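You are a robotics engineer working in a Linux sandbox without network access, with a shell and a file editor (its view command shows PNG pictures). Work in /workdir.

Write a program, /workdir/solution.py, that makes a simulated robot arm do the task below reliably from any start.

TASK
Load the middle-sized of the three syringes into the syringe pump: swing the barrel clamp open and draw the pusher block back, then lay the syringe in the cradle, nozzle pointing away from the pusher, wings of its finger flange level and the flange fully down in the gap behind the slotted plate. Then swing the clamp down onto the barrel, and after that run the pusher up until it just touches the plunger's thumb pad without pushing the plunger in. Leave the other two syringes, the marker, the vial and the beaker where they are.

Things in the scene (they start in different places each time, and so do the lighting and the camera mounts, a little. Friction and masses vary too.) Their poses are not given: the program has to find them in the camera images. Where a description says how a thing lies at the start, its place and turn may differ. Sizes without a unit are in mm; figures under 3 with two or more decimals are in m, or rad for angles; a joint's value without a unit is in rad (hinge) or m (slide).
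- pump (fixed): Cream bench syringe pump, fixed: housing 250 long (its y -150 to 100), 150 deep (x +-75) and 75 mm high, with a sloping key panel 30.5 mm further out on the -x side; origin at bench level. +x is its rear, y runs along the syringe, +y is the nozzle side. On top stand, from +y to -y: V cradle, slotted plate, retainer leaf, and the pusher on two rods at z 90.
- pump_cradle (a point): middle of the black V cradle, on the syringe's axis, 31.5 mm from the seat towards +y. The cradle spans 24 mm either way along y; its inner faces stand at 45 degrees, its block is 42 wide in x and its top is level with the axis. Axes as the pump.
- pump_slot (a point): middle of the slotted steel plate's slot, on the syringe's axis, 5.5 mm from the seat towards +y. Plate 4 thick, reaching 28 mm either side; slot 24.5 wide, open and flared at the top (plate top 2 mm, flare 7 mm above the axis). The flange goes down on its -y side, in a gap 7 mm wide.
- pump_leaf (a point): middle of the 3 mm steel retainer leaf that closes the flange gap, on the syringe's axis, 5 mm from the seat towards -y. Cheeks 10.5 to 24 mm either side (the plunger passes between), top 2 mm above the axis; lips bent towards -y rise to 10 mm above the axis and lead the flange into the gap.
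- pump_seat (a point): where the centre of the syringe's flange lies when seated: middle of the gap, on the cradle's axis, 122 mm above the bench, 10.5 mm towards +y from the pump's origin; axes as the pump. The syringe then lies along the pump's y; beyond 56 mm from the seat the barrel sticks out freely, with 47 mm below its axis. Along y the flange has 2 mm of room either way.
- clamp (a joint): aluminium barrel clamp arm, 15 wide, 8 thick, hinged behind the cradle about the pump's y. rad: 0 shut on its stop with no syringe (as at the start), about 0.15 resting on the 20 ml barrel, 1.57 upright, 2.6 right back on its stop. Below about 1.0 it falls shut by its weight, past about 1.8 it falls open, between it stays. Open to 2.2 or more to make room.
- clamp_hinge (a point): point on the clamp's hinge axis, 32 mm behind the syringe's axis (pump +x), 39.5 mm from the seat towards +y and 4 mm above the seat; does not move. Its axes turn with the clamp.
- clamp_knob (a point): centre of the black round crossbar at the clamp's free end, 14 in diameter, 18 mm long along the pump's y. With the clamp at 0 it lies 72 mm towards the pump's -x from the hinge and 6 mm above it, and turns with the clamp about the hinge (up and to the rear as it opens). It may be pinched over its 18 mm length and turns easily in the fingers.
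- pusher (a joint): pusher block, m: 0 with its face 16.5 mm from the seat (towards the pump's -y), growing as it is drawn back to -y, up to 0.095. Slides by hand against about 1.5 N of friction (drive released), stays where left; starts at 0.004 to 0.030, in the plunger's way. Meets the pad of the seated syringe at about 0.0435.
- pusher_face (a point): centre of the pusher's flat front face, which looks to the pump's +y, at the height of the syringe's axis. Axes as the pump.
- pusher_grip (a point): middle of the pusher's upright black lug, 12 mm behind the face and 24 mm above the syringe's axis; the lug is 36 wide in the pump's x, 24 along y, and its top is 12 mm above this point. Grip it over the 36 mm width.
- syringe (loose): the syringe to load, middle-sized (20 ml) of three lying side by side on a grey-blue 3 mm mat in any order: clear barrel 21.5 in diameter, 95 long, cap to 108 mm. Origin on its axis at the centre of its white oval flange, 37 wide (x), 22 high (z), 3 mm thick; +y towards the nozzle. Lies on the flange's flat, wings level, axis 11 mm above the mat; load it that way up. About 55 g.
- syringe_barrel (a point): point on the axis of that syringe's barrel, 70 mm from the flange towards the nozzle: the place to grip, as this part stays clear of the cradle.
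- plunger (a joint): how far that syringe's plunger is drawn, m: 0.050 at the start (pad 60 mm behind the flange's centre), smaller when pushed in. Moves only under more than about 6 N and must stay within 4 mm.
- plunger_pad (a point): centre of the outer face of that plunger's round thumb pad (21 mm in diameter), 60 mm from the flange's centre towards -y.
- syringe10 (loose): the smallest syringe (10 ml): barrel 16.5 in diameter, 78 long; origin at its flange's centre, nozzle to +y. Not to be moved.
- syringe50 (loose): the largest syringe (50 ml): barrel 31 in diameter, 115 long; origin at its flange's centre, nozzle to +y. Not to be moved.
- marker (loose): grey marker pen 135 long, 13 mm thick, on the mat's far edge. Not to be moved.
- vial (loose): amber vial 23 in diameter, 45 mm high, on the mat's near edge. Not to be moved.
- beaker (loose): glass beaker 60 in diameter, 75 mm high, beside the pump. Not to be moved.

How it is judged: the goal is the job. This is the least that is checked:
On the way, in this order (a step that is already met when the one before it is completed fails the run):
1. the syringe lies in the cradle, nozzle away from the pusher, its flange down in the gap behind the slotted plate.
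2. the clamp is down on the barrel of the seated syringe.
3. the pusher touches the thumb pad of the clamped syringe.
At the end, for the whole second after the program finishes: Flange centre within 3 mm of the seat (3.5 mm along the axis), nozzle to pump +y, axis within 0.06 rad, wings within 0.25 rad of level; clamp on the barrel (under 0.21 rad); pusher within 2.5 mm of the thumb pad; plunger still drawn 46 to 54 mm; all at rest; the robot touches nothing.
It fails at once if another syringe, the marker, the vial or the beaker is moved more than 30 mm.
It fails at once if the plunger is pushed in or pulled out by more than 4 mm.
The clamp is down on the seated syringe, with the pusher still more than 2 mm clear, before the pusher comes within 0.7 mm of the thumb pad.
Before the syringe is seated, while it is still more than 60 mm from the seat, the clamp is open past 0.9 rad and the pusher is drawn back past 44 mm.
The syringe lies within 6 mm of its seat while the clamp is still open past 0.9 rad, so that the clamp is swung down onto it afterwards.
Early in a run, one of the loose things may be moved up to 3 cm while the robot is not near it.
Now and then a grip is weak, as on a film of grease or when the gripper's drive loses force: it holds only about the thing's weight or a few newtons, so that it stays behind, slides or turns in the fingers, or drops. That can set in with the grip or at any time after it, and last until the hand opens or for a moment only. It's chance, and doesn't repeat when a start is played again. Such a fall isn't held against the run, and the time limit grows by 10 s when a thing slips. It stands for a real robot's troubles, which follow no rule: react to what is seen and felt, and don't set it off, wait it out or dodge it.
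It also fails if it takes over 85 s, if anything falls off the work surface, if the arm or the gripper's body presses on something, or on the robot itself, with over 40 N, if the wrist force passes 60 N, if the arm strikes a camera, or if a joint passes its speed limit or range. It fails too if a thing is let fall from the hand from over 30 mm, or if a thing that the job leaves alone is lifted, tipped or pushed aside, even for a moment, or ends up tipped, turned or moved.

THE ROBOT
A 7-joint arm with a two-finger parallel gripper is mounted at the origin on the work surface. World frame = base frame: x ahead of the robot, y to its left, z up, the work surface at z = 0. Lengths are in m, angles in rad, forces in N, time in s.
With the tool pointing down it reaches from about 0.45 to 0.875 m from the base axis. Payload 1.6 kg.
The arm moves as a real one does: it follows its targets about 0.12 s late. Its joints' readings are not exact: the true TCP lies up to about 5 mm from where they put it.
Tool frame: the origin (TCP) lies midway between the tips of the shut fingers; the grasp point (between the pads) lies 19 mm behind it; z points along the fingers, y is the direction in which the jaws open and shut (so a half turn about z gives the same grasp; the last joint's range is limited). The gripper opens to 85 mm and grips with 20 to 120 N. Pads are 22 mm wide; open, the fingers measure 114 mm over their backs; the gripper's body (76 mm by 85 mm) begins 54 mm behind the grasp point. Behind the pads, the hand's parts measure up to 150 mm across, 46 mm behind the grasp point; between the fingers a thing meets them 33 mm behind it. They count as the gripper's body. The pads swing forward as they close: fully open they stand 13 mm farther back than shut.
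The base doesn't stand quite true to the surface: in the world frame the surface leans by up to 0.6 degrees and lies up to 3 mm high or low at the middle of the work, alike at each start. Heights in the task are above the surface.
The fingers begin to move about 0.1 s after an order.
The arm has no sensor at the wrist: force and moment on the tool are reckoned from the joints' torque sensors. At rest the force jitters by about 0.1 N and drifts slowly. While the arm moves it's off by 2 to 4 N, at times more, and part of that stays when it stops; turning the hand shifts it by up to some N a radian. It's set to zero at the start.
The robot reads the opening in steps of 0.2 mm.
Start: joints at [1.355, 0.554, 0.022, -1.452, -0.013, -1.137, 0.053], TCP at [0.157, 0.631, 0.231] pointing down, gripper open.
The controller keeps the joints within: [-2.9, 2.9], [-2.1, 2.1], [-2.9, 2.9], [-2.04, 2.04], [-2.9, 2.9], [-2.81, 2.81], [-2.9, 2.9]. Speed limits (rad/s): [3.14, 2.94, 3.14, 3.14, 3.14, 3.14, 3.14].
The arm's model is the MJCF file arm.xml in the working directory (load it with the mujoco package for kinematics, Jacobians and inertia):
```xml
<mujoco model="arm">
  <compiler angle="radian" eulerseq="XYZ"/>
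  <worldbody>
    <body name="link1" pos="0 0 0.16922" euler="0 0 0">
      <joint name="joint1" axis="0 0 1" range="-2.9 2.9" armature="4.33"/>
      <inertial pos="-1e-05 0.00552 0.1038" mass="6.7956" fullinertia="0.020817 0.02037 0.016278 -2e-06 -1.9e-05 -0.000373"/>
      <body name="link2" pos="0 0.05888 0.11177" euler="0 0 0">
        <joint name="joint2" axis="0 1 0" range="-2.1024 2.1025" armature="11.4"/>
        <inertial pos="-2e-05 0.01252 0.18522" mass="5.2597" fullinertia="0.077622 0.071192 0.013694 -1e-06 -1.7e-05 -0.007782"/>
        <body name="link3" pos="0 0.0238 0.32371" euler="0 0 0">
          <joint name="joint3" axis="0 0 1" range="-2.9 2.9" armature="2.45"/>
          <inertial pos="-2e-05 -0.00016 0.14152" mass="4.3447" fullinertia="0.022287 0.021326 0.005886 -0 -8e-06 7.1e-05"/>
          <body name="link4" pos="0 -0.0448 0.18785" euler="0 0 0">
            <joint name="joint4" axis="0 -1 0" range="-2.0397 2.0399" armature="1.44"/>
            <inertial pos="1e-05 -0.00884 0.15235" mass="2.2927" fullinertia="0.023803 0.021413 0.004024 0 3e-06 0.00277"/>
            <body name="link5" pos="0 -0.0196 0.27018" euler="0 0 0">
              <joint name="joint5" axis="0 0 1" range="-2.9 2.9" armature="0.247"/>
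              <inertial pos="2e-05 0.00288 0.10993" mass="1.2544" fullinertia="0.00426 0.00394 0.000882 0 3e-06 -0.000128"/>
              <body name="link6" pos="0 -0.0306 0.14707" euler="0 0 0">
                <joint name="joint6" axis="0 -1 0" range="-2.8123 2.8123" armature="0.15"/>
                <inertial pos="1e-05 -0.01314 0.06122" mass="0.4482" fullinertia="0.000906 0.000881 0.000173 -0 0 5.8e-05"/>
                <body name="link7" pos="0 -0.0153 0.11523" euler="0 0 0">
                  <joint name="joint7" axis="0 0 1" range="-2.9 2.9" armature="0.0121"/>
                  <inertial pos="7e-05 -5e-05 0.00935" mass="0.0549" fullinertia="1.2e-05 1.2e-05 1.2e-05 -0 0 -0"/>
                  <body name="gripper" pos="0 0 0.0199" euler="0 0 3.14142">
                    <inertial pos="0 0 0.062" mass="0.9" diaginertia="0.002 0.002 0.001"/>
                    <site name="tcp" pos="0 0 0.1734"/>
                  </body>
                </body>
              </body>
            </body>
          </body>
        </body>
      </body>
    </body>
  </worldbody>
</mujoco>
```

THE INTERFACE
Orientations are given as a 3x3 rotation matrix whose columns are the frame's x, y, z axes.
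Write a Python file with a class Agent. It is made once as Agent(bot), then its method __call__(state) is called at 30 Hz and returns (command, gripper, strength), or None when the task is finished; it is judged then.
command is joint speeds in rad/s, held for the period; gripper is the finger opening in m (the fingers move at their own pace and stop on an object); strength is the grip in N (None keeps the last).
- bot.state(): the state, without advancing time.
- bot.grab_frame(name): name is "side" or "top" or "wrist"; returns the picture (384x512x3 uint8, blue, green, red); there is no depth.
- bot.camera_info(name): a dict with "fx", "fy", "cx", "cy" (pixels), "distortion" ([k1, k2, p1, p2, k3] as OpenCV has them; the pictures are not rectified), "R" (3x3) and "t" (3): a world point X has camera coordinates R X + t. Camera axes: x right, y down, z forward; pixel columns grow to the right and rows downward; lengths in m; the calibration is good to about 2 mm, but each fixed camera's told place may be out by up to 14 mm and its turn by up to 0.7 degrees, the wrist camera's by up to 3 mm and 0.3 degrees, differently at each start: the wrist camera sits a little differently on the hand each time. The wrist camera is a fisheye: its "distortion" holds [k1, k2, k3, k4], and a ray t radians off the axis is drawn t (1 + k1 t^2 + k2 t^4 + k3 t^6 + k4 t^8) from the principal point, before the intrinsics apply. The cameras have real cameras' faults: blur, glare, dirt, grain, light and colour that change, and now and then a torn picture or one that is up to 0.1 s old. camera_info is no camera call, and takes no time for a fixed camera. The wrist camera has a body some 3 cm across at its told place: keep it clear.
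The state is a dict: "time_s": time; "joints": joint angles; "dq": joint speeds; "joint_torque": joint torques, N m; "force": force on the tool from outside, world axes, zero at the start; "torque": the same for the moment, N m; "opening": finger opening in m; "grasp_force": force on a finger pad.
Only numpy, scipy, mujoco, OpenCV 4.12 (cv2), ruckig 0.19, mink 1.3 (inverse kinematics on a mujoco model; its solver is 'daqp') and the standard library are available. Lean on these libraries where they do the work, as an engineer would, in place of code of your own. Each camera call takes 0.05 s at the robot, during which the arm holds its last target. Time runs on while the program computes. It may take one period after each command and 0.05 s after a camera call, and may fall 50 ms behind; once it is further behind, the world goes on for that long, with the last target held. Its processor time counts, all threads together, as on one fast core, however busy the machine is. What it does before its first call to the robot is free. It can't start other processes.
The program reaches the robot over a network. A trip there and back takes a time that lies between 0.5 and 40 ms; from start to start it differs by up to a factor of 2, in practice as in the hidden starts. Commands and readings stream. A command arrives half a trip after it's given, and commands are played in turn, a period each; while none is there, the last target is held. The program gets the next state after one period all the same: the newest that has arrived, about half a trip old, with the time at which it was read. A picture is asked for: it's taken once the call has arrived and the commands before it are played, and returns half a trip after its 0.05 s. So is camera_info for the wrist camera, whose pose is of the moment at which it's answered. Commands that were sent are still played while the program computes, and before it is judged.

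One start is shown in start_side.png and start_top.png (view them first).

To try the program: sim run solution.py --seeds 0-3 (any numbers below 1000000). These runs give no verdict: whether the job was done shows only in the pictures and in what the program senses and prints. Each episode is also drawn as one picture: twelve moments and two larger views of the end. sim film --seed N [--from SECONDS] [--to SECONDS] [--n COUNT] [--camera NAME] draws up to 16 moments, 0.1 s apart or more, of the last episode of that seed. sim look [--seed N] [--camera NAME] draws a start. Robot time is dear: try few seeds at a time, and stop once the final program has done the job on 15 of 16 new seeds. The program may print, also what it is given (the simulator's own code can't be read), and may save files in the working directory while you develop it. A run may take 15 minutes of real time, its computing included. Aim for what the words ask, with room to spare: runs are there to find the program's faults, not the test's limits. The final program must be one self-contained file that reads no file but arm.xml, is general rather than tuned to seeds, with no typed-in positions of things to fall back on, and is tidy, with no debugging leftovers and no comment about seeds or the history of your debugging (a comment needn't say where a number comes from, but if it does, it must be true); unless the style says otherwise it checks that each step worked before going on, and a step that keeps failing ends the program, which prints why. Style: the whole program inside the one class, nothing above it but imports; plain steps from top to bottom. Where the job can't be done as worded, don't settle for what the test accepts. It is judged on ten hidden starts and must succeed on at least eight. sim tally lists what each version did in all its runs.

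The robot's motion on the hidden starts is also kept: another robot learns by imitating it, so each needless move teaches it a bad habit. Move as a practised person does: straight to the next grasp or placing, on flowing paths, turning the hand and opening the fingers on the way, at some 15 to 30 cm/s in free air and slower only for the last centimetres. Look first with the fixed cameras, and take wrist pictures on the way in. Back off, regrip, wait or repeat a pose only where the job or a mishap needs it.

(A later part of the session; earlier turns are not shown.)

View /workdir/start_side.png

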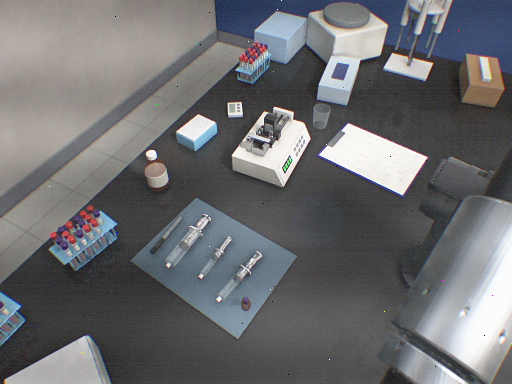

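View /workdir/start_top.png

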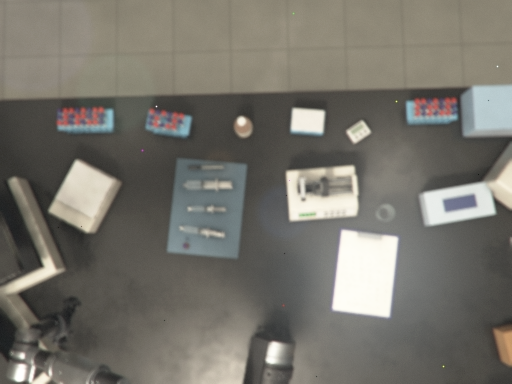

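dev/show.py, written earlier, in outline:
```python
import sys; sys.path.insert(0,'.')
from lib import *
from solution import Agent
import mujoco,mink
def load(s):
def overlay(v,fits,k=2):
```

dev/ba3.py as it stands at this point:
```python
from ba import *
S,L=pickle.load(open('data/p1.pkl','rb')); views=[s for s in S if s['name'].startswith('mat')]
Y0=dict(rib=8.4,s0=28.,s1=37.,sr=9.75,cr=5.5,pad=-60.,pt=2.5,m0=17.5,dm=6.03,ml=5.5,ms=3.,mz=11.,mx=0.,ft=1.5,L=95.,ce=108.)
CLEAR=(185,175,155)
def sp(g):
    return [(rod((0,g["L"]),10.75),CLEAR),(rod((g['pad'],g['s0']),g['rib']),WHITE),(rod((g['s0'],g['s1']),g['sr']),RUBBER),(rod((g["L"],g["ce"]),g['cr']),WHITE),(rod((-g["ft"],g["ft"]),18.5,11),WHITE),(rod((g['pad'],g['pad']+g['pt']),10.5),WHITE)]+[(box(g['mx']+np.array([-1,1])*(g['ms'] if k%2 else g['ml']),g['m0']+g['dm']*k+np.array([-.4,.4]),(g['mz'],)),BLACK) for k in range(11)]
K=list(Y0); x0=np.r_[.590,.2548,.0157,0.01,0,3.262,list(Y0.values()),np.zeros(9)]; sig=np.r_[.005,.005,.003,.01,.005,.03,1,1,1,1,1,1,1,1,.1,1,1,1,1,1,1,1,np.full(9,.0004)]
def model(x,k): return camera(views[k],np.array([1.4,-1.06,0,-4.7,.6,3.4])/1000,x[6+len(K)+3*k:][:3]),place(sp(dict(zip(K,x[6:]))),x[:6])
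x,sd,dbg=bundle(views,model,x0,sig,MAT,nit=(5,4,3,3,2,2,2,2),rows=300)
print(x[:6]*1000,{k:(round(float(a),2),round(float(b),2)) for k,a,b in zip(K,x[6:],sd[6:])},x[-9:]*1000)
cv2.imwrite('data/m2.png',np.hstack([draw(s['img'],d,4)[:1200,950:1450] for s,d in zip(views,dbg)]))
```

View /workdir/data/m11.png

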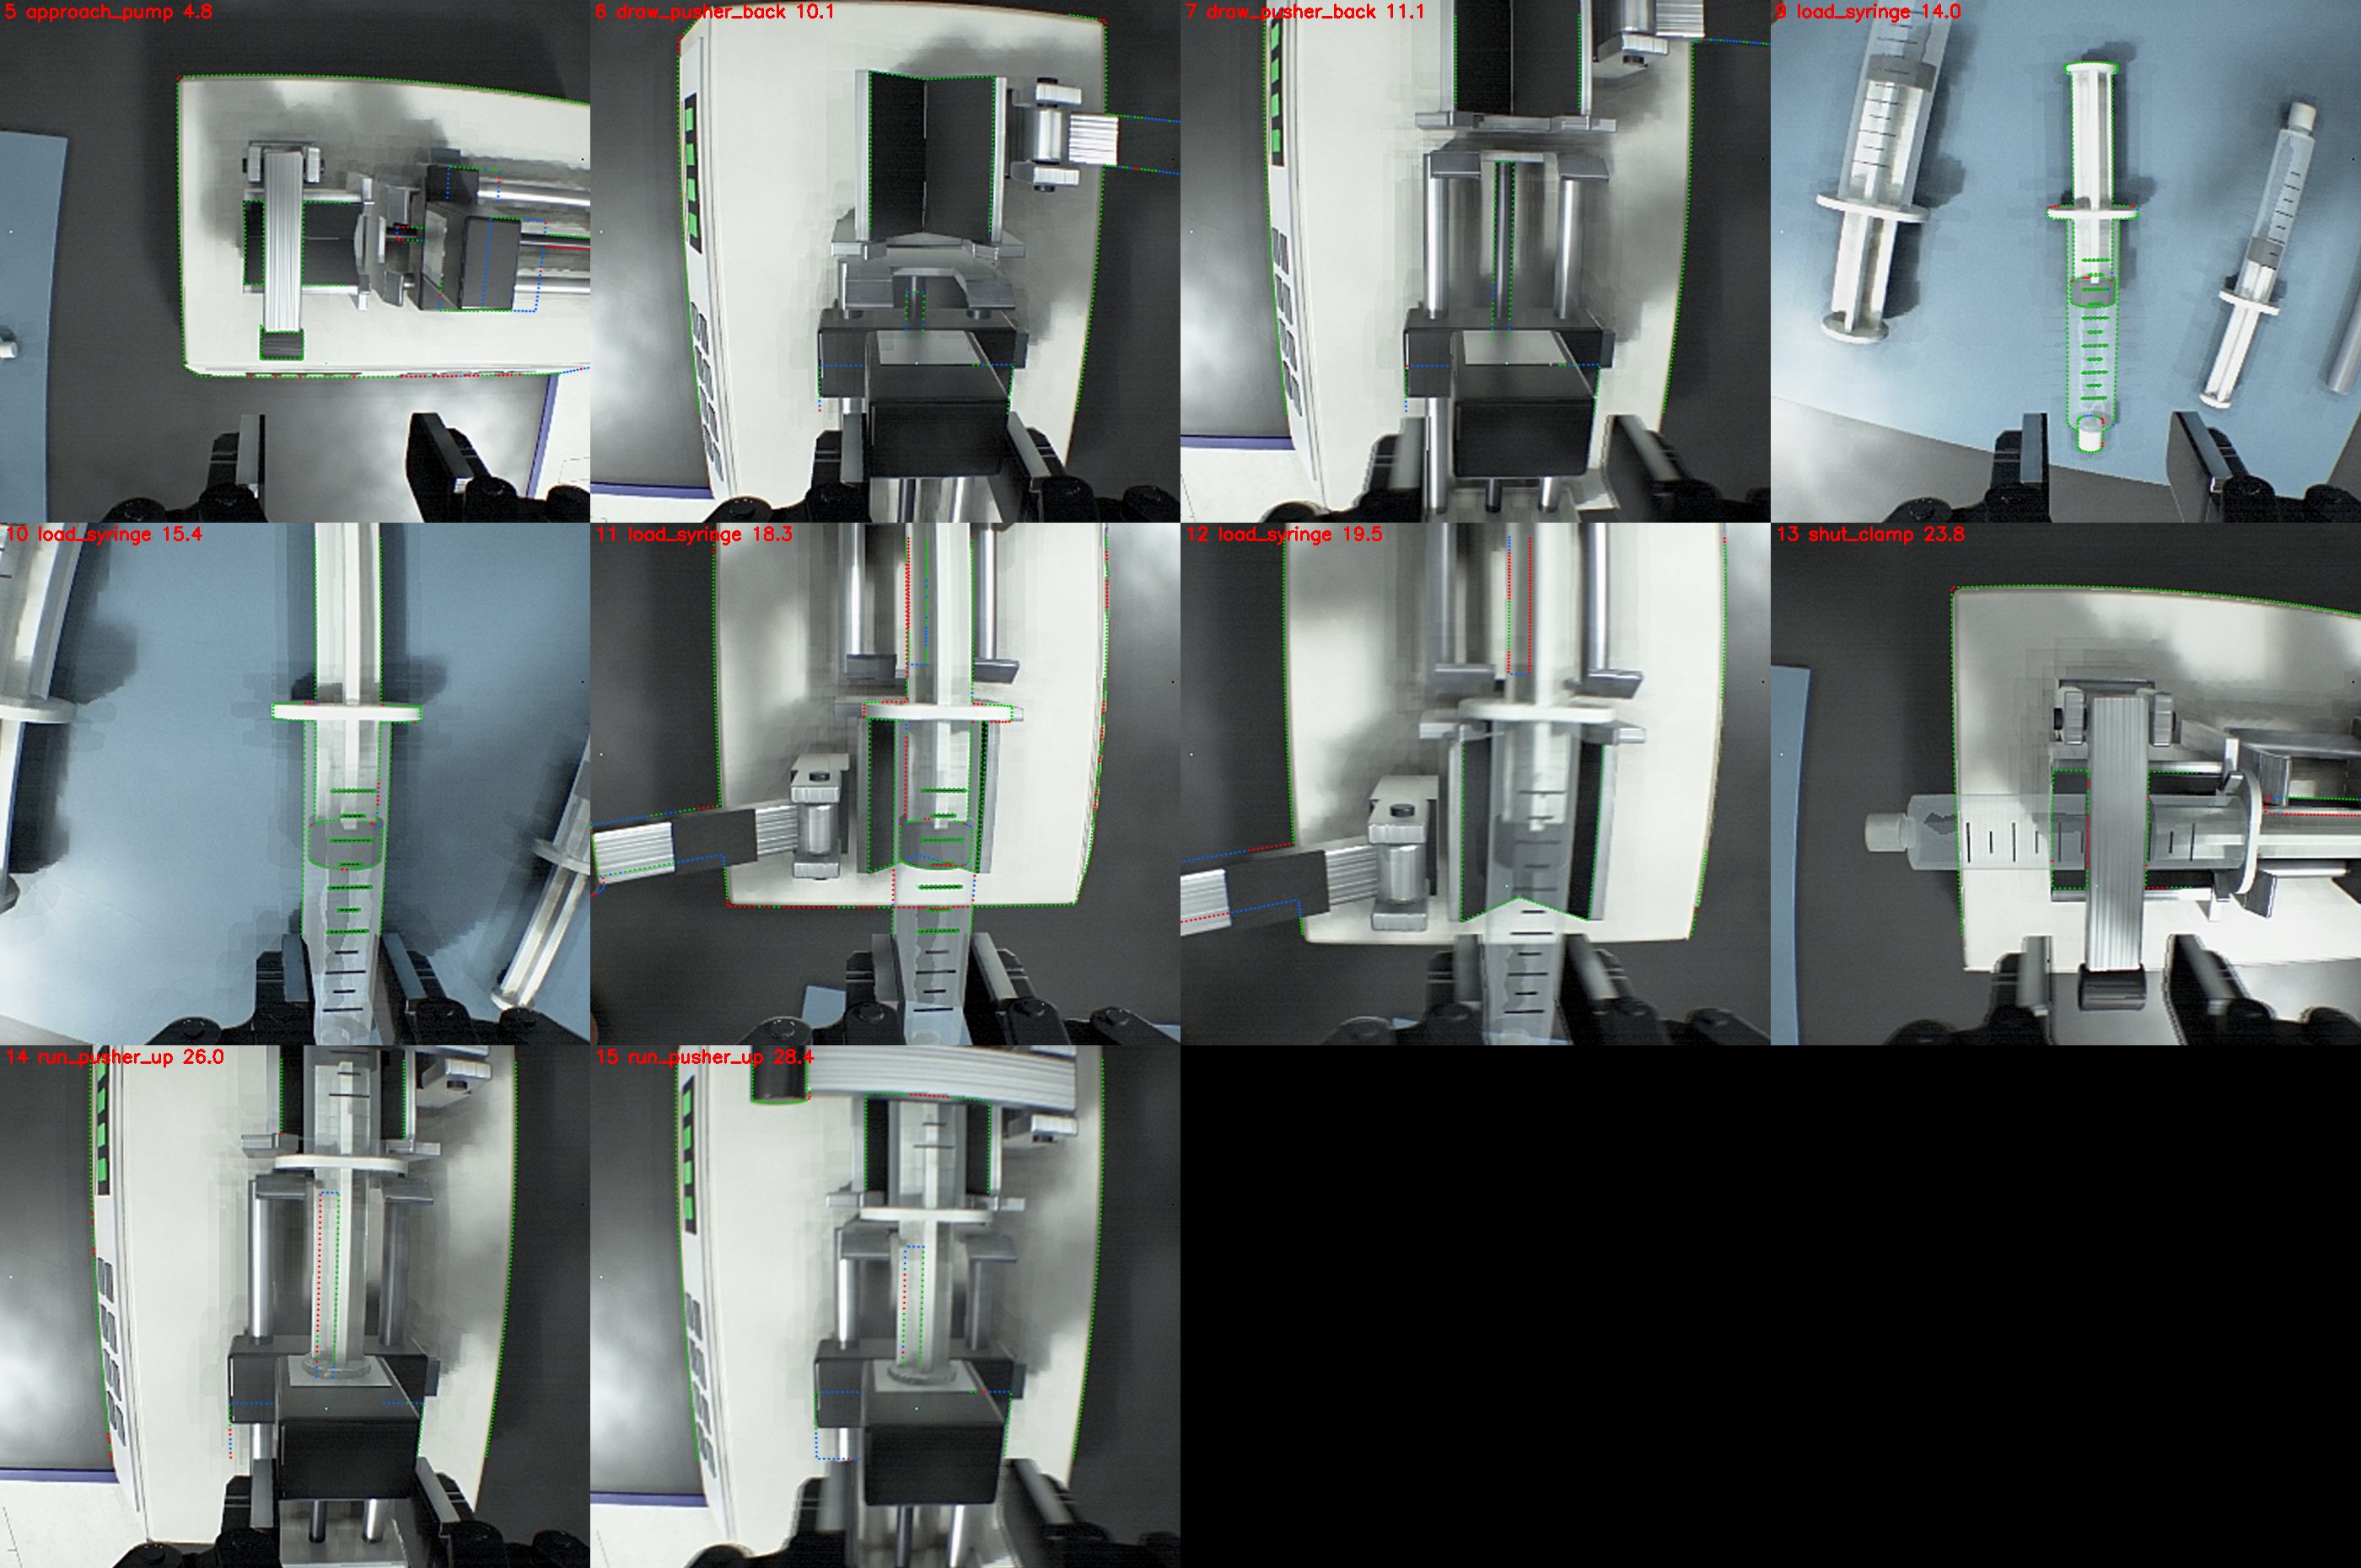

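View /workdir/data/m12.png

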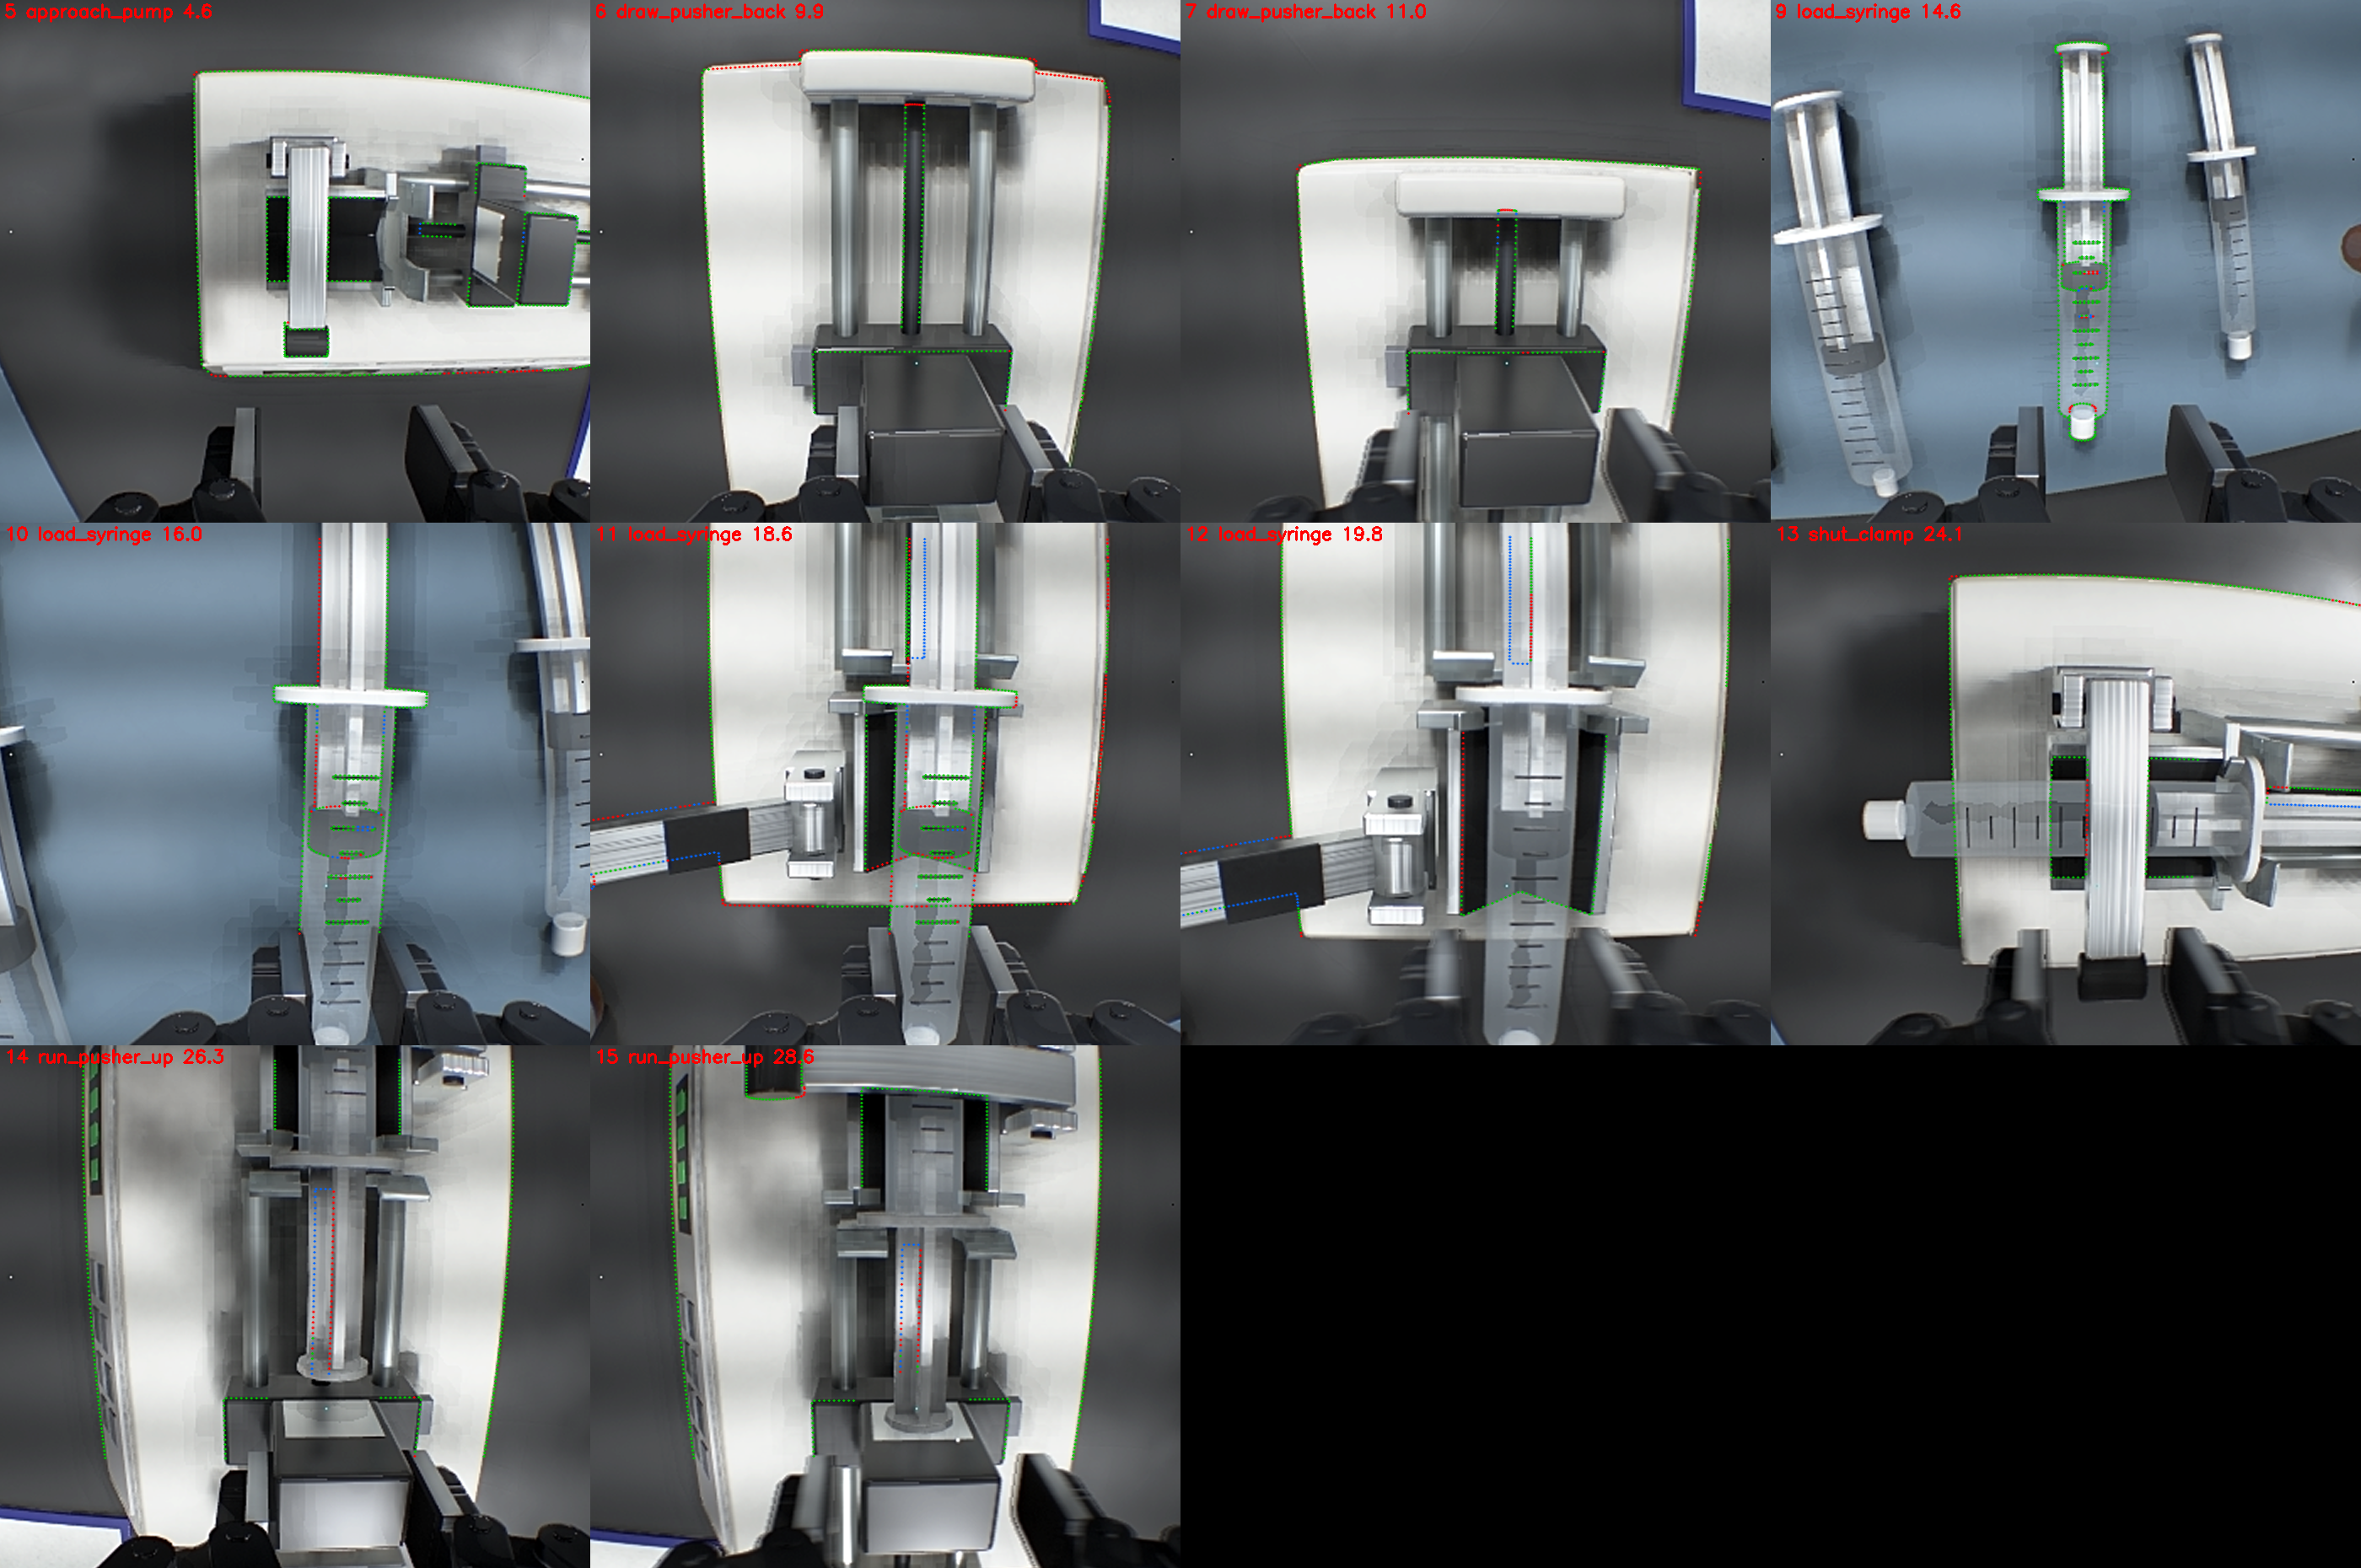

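```bash
cd /workdir; cat > dev/plot.py <<'E'
from show import *
def plot(s):
    V,E,L=load(s); t=np.array([l[0]['time_s'] for l in L]); F=np.array([l[0]['force'] for l in L])
    W=2000; im=np.full((330,W,3),255,np.uint8); X=t/max(34,t[-1])*(W-20)+10
    def line(y,c): cv2.polylines(im,[np.int32(np.c_[X,y]*8)],False,c,1,16,3)
    for f in range(-30,31,10): cv2.line(im,(0,150-4*f),(W,150-4*f),(225,225,225))
    for k,c in enumerate([(0,0,255),(0,160,0),(255,0,0)]): line(150-4*F[:,k],c)
    line(np.array([328-1.5*l[0]['grasp_force'] for l in L]),(0,0,0)); line(np.array([328-1500*l[0]['opening'] for l in L]),(200,0,200))
    last=None;k=0
    for x,tt,l in zip(X,t,L):
        n=[p for p in l[3].split('/') if p not in('follow','wait')][-1:] 
        if n!=last and n: cv2.line(im,(int(x),0),(int(x),330),(200,200,200)); cv2.putText(im,'%s %.1f'%(n[0][:8],tt),(int(x),12+12*(k%3)),0,.35,(0,0,0)); k+=1
        last=n
    cv2.putText(im,str(s),(5,320),0,.7,(0,0,0)); return im
cv2.imwrite('data/m2.png',np.vstack([plot(s) for s in sys.argv[1:]]))
E
python dev/plot.py 11 12 13 14
```

View /workdir/data/m2.png

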